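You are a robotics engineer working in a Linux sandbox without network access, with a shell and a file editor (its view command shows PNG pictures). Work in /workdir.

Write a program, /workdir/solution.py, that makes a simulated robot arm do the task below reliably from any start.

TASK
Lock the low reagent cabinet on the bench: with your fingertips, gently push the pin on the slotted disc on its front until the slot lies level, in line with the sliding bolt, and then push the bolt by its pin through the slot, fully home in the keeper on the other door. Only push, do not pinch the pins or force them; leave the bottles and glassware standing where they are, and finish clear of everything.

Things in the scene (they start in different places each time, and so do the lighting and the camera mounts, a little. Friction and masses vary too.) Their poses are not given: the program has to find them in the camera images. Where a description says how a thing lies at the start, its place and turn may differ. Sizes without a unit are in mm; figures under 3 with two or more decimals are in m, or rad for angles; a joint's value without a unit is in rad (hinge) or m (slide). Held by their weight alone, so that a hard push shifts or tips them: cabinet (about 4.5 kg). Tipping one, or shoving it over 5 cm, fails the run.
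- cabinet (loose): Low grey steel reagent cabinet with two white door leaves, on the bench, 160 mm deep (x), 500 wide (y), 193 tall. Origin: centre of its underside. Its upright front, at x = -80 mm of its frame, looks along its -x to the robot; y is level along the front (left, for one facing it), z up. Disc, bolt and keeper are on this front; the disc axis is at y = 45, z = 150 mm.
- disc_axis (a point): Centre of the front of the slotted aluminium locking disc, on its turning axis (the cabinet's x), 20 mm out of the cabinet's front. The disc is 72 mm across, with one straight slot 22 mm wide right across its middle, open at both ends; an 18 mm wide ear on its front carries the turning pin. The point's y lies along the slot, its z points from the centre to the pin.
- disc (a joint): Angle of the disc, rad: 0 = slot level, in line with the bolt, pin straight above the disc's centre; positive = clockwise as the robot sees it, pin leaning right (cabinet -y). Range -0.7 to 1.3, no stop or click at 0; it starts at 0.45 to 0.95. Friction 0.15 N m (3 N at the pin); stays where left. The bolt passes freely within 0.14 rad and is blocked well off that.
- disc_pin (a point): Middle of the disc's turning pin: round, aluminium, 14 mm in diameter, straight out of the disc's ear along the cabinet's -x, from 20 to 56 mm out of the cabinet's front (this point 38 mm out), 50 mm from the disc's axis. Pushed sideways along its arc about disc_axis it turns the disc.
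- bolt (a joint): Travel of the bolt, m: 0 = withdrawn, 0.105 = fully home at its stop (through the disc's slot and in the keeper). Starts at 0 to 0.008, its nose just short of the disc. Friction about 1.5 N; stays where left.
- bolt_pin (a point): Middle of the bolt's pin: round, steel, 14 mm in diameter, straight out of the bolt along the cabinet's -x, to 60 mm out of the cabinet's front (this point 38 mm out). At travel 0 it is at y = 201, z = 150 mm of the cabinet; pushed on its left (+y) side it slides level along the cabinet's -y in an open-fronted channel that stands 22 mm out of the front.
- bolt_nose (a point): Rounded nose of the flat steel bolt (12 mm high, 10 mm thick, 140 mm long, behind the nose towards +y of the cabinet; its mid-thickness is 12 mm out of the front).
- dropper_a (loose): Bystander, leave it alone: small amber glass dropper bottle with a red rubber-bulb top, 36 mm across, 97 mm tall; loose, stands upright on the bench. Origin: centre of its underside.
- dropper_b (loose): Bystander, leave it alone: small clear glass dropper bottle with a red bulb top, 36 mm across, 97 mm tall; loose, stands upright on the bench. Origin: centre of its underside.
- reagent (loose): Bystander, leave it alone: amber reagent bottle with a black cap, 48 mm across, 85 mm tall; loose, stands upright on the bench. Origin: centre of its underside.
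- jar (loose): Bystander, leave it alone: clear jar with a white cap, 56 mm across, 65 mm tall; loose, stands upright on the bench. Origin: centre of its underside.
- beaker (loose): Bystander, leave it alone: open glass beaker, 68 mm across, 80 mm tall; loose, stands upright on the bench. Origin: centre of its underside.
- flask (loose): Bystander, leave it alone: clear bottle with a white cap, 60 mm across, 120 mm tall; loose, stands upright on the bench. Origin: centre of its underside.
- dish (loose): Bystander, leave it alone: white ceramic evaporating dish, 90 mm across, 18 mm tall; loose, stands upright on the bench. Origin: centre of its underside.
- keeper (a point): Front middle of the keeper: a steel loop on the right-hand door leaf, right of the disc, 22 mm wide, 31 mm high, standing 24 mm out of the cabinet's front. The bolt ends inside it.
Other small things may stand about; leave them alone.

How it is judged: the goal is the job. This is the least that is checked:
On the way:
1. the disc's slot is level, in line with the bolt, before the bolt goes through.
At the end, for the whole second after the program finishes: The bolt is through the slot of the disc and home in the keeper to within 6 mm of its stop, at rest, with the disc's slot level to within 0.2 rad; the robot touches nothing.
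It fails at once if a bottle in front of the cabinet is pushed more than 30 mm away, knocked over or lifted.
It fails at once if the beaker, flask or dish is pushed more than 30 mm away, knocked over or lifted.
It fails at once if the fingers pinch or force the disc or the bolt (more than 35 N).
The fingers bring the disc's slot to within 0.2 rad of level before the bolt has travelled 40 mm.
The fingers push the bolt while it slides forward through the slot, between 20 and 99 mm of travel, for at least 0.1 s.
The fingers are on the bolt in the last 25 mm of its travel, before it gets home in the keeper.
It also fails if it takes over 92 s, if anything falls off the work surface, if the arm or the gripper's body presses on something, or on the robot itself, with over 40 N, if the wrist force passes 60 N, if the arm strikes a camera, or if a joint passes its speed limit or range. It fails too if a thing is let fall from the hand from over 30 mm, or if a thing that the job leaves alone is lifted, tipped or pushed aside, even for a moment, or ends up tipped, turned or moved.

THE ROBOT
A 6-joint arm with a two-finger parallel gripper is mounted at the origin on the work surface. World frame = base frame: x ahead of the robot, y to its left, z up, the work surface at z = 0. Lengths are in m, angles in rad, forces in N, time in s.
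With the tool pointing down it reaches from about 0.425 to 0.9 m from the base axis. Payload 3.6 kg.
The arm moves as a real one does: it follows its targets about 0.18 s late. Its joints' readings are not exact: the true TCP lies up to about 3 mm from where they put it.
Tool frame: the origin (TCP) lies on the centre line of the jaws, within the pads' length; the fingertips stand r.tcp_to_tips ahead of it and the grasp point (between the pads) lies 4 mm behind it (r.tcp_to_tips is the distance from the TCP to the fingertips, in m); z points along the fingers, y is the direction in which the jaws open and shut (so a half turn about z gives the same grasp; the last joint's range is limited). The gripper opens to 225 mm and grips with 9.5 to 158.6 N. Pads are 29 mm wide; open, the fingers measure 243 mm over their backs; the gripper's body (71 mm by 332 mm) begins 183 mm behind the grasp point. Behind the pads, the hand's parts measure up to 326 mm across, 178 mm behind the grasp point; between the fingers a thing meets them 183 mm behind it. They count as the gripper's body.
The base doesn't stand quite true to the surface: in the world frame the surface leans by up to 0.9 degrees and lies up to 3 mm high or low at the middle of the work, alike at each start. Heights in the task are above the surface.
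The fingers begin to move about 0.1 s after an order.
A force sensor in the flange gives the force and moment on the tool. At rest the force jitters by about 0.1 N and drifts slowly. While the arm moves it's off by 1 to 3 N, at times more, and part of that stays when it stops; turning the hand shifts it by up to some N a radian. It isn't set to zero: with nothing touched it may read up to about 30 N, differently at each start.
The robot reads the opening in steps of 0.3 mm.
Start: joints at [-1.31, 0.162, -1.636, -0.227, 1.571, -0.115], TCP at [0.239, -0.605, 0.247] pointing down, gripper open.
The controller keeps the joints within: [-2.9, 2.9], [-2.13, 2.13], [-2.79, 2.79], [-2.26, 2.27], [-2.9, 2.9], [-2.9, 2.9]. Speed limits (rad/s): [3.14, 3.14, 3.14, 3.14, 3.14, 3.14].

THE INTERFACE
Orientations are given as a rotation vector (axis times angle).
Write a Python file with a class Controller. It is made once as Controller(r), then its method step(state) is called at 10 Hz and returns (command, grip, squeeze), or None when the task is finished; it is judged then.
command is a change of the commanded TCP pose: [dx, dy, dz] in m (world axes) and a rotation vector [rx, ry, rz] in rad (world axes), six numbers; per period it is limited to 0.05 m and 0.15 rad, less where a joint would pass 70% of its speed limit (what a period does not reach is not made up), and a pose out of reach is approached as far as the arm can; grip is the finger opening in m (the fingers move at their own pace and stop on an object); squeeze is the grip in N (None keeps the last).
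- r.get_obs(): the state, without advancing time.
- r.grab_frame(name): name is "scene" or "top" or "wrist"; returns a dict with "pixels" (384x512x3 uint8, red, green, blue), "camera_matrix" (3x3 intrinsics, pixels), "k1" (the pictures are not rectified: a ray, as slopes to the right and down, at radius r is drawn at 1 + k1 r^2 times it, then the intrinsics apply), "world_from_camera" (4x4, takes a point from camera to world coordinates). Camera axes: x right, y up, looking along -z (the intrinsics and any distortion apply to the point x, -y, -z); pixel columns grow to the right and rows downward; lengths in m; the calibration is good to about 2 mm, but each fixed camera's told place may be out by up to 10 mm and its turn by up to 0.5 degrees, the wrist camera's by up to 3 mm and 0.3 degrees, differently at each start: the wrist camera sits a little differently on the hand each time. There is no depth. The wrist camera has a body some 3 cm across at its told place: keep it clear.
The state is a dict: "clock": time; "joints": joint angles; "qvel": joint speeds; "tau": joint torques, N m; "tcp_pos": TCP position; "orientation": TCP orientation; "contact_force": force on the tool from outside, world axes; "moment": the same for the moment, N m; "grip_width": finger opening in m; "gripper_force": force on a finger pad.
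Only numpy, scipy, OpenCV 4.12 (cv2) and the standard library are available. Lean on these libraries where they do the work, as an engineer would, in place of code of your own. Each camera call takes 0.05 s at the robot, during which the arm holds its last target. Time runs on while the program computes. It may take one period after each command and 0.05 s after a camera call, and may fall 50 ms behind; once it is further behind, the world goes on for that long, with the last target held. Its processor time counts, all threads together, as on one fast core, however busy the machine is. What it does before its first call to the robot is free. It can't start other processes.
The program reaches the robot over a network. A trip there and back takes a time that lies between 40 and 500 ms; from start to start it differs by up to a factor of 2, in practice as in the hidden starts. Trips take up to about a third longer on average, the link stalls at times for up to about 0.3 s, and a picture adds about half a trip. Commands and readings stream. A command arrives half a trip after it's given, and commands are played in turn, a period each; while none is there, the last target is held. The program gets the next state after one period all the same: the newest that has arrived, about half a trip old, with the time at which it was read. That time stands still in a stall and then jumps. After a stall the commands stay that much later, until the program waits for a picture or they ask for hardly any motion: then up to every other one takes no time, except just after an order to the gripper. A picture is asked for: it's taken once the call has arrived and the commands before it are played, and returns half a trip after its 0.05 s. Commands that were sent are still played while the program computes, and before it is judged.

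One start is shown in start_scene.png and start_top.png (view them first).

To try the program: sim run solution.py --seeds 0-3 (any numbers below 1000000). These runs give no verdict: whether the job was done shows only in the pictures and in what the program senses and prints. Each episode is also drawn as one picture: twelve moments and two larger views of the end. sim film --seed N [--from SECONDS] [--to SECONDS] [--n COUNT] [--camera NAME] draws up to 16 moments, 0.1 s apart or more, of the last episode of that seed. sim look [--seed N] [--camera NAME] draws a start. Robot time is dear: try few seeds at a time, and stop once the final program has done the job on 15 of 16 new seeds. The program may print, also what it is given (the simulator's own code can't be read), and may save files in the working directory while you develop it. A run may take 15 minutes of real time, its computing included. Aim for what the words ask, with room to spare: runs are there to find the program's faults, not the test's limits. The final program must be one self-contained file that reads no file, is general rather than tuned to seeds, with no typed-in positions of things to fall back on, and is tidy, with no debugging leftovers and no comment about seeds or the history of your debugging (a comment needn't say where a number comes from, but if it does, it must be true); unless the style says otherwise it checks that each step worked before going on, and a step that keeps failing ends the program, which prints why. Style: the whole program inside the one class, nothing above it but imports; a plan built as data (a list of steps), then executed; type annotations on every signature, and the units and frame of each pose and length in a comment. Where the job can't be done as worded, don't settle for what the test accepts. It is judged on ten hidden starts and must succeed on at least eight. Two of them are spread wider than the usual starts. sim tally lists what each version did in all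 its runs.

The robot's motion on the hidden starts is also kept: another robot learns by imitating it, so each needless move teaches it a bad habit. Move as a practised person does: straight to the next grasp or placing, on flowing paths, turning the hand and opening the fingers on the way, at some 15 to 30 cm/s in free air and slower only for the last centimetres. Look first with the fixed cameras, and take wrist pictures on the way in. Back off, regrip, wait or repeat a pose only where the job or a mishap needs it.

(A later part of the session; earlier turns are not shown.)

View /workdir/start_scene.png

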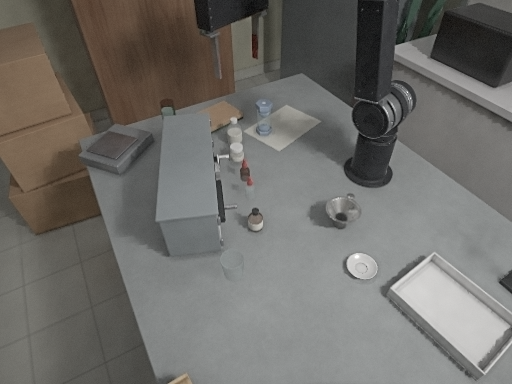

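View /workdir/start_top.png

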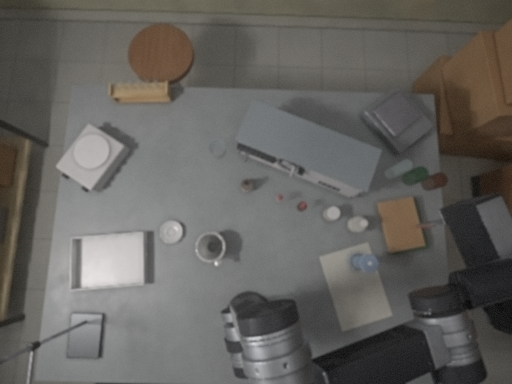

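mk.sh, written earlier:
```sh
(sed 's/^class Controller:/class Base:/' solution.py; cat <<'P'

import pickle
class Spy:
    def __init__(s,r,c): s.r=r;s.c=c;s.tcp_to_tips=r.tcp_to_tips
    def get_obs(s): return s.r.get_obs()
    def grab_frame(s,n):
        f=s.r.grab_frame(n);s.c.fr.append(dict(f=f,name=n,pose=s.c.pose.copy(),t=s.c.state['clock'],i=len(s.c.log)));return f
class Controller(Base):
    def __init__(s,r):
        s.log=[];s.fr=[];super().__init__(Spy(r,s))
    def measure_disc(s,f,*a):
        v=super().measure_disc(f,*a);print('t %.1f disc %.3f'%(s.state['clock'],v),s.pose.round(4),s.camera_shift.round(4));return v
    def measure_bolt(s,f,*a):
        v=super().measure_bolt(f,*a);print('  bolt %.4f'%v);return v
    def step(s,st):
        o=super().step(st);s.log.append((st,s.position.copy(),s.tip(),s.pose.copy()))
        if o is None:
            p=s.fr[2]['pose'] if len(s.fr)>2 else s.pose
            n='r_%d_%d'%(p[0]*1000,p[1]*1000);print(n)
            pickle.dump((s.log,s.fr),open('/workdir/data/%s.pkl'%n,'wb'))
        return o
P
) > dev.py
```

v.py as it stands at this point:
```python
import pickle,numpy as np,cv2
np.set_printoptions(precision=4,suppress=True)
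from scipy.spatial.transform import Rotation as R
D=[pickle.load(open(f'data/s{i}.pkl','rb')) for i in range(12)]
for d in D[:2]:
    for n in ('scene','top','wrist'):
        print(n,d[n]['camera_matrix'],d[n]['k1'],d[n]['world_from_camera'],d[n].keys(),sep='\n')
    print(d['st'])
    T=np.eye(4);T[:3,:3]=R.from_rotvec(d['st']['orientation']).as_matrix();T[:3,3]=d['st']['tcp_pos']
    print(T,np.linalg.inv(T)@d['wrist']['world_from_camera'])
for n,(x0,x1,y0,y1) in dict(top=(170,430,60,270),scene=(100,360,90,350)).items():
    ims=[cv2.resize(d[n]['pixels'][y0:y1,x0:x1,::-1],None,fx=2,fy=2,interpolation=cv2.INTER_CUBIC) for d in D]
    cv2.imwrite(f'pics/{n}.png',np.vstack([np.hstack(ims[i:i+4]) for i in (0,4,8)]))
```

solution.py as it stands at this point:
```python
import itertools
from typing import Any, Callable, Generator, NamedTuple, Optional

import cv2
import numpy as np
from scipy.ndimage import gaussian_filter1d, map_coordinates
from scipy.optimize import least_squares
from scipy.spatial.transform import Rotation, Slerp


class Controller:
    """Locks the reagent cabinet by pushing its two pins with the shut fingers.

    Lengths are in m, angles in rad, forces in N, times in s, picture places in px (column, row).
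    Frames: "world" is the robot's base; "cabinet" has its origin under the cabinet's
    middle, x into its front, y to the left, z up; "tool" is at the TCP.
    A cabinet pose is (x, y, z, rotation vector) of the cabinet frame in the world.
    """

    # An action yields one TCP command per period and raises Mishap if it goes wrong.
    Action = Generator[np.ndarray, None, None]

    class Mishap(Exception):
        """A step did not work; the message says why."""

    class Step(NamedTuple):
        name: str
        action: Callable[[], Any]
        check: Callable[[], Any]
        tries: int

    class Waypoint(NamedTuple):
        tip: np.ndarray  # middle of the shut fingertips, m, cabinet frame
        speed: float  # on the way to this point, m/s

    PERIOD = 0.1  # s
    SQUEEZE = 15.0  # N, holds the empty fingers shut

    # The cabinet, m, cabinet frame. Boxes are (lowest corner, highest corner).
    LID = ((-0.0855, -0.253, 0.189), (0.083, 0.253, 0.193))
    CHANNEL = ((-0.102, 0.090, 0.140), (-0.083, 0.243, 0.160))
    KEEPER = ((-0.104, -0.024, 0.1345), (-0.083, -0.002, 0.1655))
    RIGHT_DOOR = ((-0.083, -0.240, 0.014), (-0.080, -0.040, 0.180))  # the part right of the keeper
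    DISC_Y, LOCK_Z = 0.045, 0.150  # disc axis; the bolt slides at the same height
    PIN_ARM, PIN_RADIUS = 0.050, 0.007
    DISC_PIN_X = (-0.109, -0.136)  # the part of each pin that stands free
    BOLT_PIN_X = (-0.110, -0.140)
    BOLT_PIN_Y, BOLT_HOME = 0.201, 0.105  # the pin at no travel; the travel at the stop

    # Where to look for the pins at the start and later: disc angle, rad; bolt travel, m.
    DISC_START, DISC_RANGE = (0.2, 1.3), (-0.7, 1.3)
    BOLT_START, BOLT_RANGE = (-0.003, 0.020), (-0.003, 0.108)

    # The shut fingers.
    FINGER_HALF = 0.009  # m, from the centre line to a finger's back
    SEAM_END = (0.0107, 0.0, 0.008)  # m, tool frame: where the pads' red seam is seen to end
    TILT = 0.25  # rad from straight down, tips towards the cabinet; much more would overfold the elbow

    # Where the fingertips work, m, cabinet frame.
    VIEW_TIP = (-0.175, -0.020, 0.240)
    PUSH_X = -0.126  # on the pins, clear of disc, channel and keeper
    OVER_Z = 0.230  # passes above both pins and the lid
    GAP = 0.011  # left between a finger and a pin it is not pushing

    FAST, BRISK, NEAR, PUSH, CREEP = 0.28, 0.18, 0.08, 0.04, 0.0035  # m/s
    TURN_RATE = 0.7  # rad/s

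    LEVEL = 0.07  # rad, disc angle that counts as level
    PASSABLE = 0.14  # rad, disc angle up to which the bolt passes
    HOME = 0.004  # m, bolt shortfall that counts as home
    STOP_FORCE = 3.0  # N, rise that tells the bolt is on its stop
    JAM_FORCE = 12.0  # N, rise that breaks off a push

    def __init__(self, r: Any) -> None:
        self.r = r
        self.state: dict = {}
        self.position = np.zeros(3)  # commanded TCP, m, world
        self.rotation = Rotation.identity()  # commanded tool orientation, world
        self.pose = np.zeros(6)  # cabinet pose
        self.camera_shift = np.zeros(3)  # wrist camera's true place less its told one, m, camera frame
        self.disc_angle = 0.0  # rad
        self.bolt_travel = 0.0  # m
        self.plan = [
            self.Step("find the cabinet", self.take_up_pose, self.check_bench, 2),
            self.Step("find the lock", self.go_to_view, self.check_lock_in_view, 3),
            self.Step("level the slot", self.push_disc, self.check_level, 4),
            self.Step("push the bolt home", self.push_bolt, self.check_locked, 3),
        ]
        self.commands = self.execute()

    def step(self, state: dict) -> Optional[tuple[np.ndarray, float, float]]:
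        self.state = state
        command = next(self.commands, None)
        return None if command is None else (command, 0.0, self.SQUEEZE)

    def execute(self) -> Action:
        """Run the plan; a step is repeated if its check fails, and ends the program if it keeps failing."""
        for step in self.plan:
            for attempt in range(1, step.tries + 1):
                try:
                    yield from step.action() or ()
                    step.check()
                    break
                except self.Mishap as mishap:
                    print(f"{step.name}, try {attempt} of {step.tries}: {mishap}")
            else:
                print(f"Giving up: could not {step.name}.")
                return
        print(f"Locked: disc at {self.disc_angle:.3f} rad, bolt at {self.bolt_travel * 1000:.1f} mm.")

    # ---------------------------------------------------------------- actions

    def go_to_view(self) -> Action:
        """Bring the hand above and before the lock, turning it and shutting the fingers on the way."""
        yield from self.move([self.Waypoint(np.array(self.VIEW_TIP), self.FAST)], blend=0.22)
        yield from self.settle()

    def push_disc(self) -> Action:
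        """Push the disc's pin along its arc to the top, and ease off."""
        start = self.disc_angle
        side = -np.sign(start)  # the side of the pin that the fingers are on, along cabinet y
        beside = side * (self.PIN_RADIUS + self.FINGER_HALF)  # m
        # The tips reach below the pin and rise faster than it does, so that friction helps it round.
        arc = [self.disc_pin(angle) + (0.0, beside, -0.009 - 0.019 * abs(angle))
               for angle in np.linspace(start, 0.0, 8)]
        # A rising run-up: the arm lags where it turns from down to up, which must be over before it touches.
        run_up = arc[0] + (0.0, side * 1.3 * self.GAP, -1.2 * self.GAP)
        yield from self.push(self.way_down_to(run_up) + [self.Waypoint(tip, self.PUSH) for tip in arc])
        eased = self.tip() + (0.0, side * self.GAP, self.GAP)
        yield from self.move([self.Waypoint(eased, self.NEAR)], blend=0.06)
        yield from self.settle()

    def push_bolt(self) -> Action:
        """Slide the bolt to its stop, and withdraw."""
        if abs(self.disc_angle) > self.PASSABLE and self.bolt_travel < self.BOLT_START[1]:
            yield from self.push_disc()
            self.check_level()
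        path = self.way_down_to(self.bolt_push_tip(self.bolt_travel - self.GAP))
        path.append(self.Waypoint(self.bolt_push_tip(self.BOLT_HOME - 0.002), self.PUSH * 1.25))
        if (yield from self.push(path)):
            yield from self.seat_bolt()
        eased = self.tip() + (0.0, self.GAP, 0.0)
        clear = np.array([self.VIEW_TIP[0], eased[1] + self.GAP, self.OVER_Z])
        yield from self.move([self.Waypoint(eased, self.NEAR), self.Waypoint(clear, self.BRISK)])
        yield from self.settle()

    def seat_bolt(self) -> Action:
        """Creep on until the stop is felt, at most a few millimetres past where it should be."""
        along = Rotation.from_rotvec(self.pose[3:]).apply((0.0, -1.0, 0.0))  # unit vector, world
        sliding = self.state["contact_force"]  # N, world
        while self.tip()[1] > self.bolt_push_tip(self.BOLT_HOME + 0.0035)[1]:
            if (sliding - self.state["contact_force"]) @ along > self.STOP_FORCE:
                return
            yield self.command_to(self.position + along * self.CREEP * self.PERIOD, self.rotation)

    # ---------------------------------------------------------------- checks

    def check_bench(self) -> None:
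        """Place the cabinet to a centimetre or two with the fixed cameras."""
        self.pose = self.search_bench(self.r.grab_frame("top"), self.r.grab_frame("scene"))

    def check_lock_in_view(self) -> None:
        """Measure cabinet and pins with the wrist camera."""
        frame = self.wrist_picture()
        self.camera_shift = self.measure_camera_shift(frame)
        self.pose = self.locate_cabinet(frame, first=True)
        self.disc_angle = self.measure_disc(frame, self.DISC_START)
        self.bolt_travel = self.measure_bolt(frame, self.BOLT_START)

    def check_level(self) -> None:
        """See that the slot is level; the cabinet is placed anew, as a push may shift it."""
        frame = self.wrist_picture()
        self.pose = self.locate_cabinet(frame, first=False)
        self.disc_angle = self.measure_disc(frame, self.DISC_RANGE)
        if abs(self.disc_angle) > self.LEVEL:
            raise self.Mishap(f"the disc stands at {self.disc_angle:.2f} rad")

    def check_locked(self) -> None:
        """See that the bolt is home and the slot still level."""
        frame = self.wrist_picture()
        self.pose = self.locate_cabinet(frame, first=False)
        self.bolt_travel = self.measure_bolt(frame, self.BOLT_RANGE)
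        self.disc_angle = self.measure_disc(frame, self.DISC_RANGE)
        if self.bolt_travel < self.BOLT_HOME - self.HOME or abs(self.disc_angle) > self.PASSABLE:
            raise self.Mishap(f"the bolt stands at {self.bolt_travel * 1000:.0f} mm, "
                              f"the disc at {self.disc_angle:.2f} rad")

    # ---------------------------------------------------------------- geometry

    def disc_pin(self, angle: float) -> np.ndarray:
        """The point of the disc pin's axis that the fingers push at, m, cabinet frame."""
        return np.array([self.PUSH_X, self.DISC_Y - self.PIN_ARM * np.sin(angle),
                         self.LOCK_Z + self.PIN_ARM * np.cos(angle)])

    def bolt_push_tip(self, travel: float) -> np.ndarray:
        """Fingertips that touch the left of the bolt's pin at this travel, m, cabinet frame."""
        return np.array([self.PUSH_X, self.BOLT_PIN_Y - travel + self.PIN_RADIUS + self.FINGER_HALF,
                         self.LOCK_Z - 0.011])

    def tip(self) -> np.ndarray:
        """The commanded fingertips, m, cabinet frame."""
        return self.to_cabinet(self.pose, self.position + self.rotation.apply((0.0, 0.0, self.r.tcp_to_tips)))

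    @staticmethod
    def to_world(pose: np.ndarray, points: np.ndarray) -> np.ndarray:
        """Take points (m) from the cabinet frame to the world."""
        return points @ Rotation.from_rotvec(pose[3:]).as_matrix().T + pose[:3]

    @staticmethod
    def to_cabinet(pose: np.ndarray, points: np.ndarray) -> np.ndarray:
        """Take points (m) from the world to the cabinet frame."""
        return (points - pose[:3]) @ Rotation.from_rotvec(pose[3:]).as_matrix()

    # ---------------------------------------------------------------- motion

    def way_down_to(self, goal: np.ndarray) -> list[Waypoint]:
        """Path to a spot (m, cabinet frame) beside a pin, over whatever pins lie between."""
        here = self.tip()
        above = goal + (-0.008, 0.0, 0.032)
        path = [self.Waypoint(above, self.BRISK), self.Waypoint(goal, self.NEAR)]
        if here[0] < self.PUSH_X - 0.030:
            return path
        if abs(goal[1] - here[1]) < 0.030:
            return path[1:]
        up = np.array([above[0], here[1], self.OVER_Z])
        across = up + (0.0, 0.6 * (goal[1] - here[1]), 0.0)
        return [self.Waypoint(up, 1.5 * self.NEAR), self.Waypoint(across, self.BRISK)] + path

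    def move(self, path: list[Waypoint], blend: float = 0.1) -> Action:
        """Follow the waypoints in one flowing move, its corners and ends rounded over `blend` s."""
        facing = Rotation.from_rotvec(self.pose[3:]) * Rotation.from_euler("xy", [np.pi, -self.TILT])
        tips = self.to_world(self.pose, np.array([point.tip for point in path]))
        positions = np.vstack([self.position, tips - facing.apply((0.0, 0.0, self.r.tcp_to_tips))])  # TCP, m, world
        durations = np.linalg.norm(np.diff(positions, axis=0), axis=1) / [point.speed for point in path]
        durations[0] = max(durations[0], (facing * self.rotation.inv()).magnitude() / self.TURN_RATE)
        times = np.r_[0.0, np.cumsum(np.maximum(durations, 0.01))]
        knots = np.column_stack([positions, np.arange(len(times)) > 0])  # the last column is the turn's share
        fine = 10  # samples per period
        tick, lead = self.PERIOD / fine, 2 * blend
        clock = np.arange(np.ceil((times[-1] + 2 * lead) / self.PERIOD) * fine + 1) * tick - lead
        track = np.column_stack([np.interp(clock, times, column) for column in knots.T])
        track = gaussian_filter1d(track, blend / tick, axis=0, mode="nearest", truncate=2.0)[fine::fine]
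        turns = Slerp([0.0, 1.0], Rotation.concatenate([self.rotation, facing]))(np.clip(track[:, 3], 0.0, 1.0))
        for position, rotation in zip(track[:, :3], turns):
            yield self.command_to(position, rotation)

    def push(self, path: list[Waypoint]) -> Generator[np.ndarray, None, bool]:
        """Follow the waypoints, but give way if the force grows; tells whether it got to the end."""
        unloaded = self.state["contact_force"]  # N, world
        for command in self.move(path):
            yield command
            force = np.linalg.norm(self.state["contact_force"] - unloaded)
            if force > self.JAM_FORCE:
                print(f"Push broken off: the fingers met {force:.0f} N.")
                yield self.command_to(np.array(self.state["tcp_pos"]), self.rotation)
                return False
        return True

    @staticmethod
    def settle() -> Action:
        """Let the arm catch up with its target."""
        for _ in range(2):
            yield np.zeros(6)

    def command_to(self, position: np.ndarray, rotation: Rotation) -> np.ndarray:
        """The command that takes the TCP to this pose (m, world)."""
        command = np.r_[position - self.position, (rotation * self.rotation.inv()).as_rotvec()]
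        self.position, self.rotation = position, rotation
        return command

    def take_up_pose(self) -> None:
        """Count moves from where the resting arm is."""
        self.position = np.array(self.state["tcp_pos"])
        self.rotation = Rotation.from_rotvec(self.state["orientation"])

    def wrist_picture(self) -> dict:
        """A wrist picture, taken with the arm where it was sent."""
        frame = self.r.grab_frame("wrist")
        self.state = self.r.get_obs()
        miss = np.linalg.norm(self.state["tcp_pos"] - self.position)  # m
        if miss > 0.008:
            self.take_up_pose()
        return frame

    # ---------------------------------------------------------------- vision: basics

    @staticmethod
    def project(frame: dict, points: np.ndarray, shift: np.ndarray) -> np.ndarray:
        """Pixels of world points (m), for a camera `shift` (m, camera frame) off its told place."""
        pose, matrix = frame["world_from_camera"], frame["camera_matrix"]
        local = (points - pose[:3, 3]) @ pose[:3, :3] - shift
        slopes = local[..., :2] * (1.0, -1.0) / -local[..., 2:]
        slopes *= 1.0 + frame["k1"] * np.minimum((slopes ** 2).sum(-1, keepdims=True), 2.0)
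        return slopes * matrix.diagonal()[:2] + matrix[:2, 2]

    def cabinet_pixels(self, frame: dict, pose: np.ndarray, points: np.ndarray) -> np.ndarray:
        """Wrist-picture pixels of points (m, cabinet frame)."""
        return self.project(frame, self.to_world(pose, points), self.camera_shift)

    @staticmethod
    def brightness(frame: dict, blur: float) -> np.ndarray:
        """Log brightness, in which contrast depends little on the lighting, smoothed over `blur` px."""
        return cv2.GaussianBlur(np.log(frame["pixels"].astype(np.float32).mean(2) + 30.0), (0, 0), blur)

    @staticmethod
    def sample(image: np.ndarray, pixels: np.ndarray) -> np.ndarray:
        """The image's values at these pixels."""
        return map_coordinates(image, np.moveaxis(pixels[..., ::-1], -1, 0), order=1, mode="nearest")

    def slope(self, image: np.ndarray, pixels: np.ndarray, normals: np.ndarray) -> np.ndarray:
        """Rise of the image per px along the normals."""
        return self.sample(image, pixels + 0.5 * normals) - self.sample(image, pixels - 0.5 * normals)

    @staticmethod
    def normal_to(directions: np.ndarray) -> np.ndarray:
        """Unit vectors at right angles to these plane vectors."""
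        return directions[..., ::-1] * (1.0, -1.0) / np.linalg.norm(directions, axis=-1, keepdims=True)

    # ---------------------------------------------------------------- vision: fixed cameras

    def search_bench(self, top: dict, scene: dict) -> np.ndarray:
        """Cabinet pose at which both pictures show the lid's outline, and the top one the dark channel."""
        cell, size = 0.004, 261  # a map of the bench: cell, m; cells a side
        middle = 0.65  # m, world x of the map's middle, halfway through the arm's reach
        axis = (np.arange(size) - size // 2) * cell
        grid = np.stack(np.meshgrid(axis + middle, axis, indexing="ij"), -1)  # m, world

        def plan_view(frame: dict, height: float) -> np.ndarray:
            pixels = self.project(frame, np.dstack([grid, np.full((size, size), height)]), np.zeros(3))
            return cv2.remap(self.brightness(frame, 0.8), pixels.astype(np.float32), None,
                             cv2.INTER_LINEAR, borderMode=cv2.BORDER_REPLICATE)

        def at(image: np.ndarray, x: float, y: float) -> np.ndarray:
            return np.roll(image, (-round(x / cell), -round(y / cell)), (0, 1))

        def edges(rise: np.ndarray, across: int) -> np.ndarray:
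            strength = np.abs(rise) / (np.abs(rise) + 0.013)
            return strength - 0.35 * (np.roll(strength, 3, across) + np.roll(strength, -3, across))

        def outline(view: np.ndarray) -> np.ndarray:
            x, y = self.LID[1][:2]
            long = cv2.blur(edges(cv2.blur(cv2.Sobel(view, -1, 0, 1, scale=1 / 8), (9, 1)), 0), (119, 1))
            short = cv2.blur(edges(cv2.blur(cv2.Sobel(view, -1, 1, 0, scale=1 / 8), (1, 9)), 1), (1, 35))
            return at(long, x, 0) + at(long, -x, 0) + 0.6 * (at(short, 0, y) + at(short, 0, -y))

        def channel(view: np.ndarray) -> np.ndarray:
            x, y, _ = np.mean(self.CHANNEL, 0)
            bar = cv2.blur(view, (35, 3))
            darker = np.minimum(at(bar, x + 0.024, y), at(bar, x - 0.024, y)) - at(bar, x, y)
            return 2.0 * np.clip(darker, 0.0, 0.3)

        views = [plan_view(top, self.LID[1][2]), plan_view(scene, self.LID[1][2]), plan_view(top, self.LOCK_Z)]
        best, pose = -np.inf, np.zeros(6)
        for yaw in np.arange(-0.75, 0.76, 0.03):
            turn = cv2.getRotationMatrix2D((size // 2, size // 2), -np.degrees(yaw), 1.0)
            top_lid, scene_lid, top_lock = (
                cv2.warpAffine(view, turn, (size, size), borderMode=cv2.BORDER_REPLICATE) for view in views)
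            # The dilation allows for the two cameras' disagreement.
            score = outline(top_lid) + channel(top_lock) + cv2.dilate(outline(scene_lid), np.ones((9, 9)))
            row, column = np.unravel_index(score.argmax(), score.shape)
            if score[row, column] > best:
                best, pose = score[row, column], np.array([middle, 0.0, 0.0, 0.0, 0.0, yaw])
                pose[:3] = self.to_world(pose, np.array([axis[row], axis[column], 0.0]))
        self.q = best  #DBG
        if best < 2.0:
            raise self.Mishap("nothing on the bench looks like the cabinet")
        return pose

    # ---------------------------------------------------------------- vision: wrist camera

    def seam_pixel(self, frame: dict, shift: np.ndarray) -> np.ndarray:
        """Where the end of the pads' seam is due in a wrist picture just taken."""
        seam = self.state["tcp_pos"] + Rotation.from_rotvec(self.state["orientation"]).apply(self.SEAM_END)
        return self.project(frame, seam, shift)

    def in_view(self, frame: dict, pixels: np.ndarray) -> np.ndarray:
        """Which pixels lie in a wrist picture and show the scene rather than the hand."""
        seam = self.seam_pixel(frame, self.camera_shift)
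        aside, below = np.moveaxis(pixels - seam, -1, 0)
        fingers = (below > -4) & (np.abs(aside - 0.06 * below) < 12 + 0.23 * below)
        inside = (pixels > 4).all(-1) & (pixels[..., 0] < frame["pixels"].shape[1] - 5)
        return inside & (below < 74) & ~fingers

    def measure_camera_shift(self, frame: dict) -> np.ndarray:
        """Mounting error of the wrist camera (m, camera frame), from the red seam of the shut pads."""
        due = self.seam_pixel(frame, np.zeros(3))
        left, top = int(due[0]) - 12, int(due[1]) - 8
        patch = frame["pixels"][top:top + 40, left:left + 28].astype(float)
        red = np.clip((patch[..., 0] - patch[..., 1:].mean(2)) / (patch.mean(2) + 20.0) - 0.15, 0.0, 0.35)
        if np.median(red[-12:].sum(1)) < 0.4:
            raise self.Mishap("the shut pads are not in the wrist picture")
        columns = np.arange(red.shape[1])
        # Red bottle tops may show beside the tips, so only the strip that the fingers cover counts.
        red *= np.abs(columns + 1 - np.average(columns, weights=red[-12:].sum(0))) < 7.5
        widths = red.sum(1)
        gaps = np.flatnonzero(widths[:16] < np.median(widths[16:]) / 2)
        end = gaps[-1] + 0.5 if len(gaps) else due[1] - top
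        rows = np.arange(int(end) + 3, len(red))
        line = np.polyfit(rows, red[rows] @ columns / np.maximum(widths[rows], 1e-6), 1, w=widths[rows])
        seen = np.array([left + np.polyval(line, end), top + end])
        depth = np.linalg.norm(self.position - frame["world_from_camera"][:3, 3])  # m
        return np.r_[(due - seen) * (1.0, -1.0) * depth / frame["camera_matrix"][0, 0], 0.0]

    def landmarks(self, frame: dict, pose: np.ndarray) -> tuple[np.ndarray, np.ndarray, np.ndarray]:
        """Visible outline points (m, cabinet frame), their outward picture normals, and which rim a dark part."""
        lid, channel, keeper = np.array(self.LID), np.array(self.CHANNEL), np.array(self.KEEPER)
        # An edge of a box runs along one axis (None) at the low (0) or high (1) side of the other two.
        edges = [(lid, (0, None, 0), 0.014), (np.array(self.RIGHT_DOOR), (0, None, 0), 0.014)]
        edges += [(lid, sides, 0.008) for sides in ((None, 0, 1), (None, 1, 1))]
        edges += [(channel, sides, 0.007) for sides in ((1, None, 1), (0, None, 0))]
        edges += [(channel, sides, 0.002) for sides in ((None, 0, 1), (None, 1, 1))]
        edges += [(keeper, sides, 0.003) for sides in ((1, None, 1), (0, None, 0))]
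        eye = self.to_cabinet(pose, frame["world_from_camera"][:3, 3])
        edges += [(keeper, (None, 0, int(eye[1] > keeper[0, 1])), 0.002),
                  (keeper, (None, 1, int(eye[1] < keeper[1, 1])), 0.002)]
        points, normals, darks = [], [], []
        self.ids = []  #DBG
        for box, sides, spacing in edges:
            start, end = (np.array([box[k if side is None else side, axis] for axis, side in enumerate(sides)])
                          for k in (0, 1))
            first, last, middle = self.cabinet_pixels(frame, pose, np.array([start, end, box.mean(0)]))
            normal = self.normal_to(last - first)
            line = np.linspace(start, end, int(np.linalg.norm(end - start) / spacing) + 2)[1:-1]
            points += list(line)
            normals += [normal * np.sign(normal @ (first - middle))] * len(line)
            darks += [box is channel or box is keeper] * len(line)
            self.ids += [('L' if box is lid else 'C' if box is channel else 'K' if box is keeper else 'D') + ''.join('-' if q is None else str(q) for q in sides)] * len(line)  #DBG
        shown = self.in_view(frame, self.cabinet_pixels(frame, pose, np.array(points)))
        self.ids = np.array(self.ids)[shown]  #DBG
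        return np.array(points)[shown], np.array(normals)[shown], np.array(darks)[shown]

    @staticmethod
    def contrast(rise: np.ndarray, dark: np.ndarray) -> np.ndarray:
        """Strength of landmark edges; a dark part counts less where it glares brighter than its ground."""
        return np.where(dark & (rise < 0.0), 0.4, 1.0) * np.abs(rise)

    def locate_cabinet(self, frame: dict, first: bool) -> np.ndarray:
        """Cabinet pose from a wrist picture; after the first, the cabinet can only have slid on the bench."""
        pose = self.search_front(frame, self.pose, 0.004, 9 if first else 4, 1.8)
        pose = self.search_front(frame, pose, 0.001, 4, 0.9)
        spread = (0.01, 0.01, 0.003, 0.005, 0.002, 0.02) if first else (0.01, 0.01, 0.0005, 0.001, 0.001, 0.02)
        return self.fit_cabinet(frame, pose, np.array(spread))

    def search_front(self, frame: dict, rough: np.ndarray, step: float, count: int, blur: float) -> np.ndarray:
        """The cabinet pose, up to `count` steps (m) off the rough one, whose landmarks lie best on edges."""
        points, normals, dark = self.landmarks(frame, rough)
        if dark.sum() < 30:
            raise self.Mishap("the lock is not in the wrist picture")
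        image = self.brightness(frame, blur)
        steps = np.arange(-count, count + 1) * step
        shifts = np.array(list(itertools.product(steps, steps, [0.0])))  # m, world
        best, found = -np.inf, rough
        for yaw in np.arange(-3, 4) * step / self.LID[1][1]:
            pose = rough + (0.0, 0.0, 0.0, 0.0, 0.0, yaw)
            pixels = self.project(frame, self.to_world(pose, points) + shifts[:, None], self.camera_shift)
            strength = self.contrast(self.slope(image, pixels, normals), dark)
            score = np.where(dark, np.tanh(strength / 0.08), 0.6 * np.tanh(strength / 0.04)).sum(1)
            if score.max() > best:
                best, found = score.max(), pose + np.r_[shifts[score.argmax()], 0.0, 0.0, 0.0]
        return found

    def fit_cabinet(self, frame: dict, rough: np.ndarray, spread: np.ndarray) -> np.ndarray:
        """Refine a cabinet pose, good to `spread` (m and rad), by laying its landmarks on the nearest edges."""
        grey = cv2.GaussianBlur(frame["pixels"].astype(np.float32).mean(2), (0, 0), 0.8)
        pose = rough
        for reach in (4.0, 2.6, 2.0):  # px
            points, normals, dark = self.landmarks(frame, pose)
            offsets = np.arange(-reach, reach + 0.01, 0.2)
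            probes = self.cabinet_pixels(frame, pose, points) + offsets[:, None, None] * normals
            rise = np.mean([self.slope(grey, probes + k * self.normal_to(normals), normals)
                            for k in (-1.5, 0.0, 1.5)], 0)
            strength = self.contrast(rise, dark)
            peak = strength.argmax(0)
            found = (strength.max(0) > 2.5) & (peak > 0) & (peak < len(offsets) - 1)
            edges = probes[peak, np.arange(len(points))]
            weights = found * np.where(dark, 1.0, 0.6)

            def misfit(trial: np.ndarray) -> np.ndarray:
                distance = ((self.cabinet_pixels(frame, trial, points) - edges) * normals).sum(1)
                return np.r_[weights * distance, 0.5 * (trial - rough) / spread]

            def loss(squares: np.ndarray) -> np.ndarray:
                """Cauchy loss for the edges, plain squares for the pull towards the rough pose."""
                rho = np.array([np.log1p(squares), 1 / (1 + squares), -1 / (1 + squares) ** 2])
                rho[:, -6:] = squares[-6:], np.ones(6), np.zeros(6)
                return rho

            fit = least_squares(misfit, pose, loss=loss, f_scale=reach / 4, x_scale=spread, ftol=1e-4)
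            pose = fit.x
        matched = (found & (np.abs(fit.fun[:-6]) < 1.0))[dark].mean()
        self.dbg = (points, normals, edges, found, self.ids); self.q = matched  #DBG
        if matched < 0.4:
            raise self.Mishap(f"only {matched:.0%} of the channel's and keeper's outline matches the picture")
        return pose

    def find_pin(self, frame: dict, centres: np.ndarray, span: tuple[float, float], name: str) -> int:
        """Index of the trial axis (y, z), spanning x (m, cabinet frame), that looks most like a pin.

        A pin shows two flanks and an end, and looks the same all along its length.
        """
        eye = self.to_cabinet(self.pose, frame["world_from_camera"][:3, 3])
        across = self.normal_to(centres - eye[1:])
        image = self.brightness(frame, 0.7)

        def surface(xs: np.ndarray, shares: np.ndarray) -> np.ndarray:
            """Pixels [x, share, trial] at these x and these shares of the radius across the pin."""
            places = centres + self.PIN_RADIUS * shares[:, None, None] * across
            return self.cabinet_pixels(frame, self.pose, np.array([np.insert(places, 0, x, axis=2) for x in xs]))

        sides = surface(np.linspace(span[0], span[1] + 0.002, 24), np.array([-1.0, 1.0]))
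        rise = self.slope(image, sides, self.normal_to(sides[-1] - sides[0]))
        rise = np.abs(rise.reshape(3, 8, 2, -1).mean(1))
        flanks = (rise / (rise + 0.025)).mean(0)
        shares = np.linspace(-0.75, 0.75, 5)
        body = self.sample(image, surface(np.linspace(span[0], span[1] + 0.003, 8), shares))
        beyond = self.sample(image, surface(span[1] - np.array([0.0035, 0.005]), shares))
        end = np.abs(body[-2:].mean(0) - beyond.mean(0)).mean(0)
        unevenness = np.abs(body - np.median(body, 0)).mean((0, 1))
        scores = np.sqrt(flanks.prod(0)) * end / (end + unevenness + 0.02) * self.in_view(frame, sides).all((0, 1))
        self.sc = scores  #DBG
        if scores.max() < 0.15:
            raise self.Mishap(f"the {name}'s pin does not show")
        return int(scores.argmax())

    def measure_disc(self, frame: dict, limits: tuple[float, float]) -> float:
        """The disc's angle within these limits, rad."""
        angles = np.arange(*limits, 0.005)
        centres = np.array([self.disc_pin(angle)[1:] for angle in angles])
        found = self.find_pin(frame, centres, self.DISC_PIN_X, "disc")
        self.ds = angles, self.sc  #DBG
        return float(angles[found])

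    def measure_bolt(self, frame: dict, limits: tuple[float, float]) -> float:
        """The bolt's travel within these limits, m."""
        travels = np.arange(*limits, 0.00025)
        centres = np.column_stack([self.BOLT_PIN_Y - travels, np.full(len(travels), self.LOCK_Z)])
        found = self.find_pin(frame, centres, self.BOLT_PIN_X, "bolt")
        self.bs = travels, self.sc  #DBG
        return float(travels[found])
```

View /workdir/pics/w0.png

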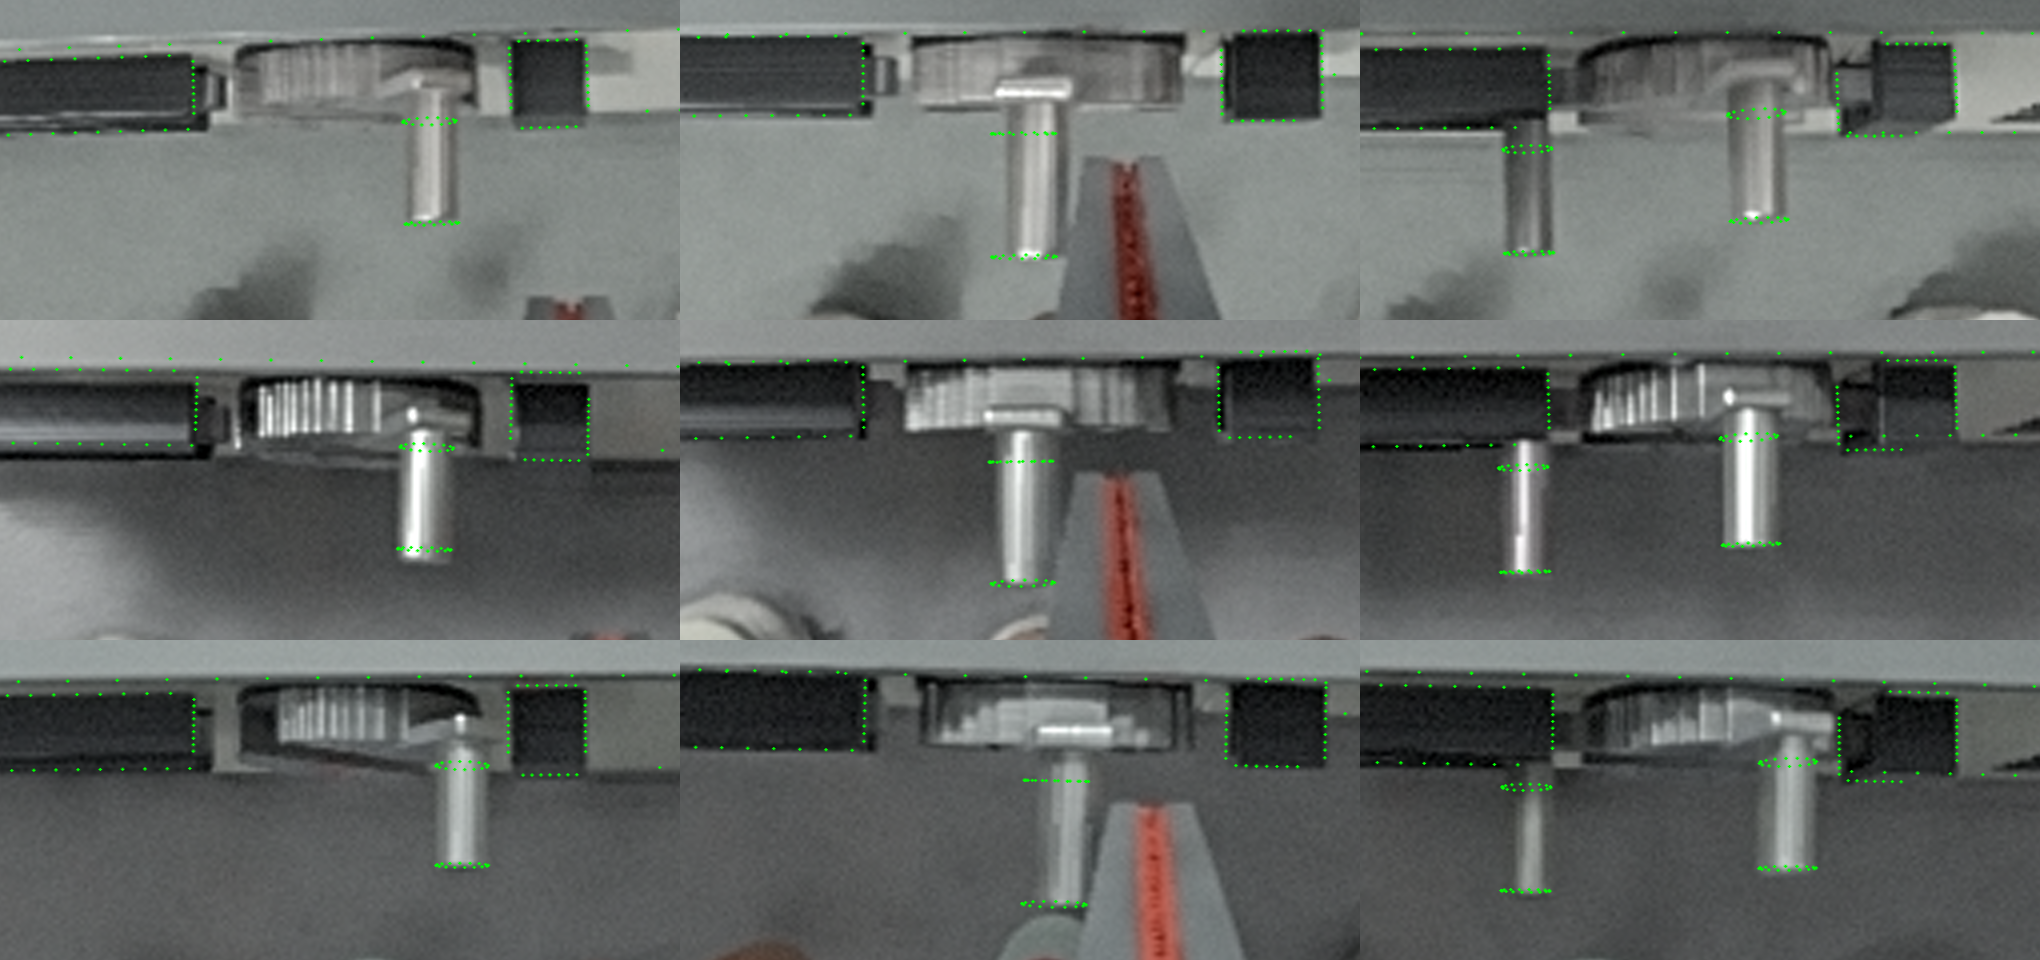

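```bash
cd /workdir; sed -i 's/edges = \[(lid, (0, None, 0), 0.014)/edges = [(lid, (0, None, 0), 0.007)/; s/LID = ((-0.0855, -0.253, 0.189), (0.083, 0.253/LID = ((-0.0855, -0.2525, 0.189), (0.083, 0.2525/; s/CHANNEL = ((-0.102,/CHANNEL = ((-0.1025,/; s/KEEPER = ((-0.104, -0.024, 0.1345), (-0.083, -0.002,/KEEPER = ((-0.104, -0.0237, 0.1345), (-0.0835, -0.0023,/; s/-0.240, 0.014)/-0.240, 0.016)/' solution.py; python rv.py r_642_27 r_686_32 r_707_35 | head -14; sed -i 's/^import pickle/import pickle;np.set_printoptions(suppress=True)/' mk.sh; sh mk.sh; sim run dev.py --seeds 7,6,9,10,2
```

```text
r_642_27 coarse [ 0.6426  0.0279  0.      0.      0.     -0.33  ] 4.146828
0 [0.1811 2.6235] [556.5525 106.3708 150.2291] [ 0.0006  0.0019 -0.3029] 0.93 disc 0.550 0.52 0.31 bolt 0.0070 0.65 0.27 t0.21
1 [0.2554 3.5103] [558.0088 107.0011 149.6638] [ 0.0001  0.0019 -0.306 ] 0.89 disc -0.045 0.27 0.23 bolt 0.0068 0.63 0.28 t0.10
2 [0.1538 4.3972] [558.1386 107.1667 149.5962] [ 0.0001  0.0016 -0.3071] 0.85 disc 0.015 0.59 0.31 bolt 0.0068 0.64 0.30 t0.08
3 [0.0317 4.3972] [558.9613 105.1301 148.9363] [-0.0003  0.0016 -0.3024] 0.93 disc 0.015 0.49 0.30 bolt 0.1060 0.55 0.23 t0.08
r_686_32 coarse [ 0.6867  0.0322  0.      0.      0.     -0.24  ] 3.279179
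0 [ 0.6453 -0.0371] [596.8788 113.294  150.3262] [-0.0011  0.0033 -0.2471] 0.56 disc 0.540 0.75 0.57 bolt 0.0058 0.69 0.38 t0.15
1 [ 0.3479 -0.0371] [597.6585 113.0937 149.646 ] [-0.0015  0.0036 -0.2463] 0.71 disc -0.055 0.43 0.30 bolt 0.0050 0.70 0.38 t0.08
2 [ 0.7294 -0.0371] [599.3951 112.773  149.7298] [-0.0013  0.0039 -0.2433] 0.69 disc -0.025 0.77 0.50 bolt 0.1050 0.62 0.39 t0.08
r_707_35 coarse [0.708  0.0355 0.     0.     0.     0.06  ] 3.1656988
0 [ 1.1101 -0.0371] [605.3936  85.4849 150.186 ] [-0.0064  0.0046  0.0631] 0.82 disc 0.790 0.71 0.46 bolt 0.0025 0.69 0.45 t0.15
1 [ 0.9206 -0.0371] [604.7997  91.729  149.7783] [-0.0071  0.0057  0.043 ] 0.87 disc 0.105 0.28 0.18 bolt 0.0020 0.68 0.49 t0.08
2 [ 1.0789 -0.0371] [607.4693  89.5736 148.4544] [-0.0074  0.0059  0.0478] 0.78 disc 0.170 0.71 0.47 bolt 0.1053 0.32 0.26 t0.08
C-01 0 [-0.2, -0.8, -0.5]
seed 7: ran (19.42 s, 0.43 s of it while the program computed)
  peaks (forces smoothed over 0.04 s; joint_speed as a share of its limit): {'wrist_N': 6.92, 'joint_speed': 0.19}
  printed:
    t 5.3 disc 0.780 [ 0.7083  0.0413 -0.0003 -0.0044  0.0043  0.0639] [0.0009 0.0004 0.    ]
      bolt 0.0023
    t 9.6 disc 0.000 [ 0.7087  0.041  -0.0002 -0.0045  0.0056  0.0662] [0.0009 0.0004 0.    ]
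      bolt 0.1048
    t 17.9 disc -0.015 [ 0.7111  0.04   -0.0012 -0.0049  0.0057  0.0684] [0.0009 0.0004 0.    ]
    Locked: disc at -0.015 rad, bolt at 104.8 mm.
    r_707_35
seed 6: ran (19.82 s, 0.48 s of it while the program computed)
  peaks (forces smoothed over 0.04 s; joint_speed as a share of its limit): {'wrist_N': 8.89, 'joint_speed': 0.24}
  printed:
    t 5.4 disc 0.875 [ 0.6023  0.1791  0.0017 -0.0008  0.0006  0.3315] [-0.0008  0.0009  0.    ]
      bolt 0.0075
    t 10.0 disc -0.020 [ 0.6032  0.1788  0.0018 -0.0006  0.0003  0.3356] [-0.0008  0.0009  0.    ]
      bolt 0.1070
    t 18.2 disc -0.020 [ 0.6042  0.1794  0.0015 -0.001  -0.      0.3328] [-0.0008  0.0009  0.    ]
    Locked: disc at -0.020 rad, bolt at 107.0 mm.
    r_603_174
seed 9: ran (19.56 s, 0.41 s of it while the program computed)
  peaks (forces smoothed over 0.04 s; joint_speed as a share of its limit): {'wrist_N': 7.78, 'joint_speed': 0.22}
  printed:
    t 5.6 disc 0.700 [ 0.6549  0.1703  0.0012 -0.0028  0.002   0.354 ] [-0.0012  0.0011  0.    ]
      bolt 0.0048
    t 9.8 disc 0.015 [ 0.6546  0.1697  0.0012 -0.0027  0.002   0.3471] [-0.0012  0.0011  0.    ]
      bolt 0.1058
    t 18.0 disc 0.005 [ 0.6563  0.1708  0.0008 -0.0028  0.0022  0.3537] [-0.0012  0.0011  0.    ]
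    Locked: disc at 0.005 rad, bolt at 105.8 mm.
    r_667_170
seed 10: ran (20.07 s, 0.53 s of it while the program computed)
  peaks (forces smoothed over 0.04 s; joint_speed as a share of its limit): {'wrist_N': 7.73, 'joint_speed': 0.22}
  printed:
    t 5.7 disc 0.750 [ 0.682  -0.0123 -0.003  -0.0003 -0.0003 -0.3553] [0.0028 0.002  0.    ]
      bolt 0.0023
    t 10.2 disc 0.000 [ 0.6826 -0.0127 -0.0029 -0.0003 -0.0001 -0.3521] [0.0028 0.002  0.    ]
      bolt 0.1068
    t 18.5 disc -0.010 [ 0.6836 -0.0137 -0.0031 -0.0006 -0.0001 -0.3514] [0.0028 0.002  0.    ]
    Locked: disc at -0.010 rad, bolt at 106.8 mm.
    r_678_-15
seed 2: ran (18.07 s, 0.25 s of it while the program computed)
  peaks (forces smoothed over 0.04 s; joint_speed as a share of its limit): {'wrist_N': 6.29, 'joint_speed': 0.21}
  printed:
    t 4.6 disc 0.720 [ 0.6425 -0.128  -0.0023 -0.0004  0.0023 -0.3495] [-0.0003  0.0008  0.    ]
      bolt 0.0100
    t 8.8 disc 0.025 [ 0.6428 -0.1278 -0.0028 -0.0006  0.0027 -0.3504] [-0.0003  0.0008  0.    ]
      bolt 0.1075
    t 16.6 disc 0.000 [ 0.6441 -0.1287 -0.0029 -0.0006  0.0032 -0.3449] [-0.0003  0.0008  0.    ]
    Locked: disc at 0.000 rad, bolt at 107.5 mm.
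    r_654_-125
seed 2 drawn, picture: /workdir/pics/film_22_2.png
seed 6 drawn, picture: /workdir/pics/film_22_6.png
seed 7 drawn, picture: /workdir/pics/film_22_7.png
seed 9 drawn, picture: /workdir/pics/film_22_9.png
seed 10 drawn, picture: /workdir/pics/film_22_10.png
5 run
```

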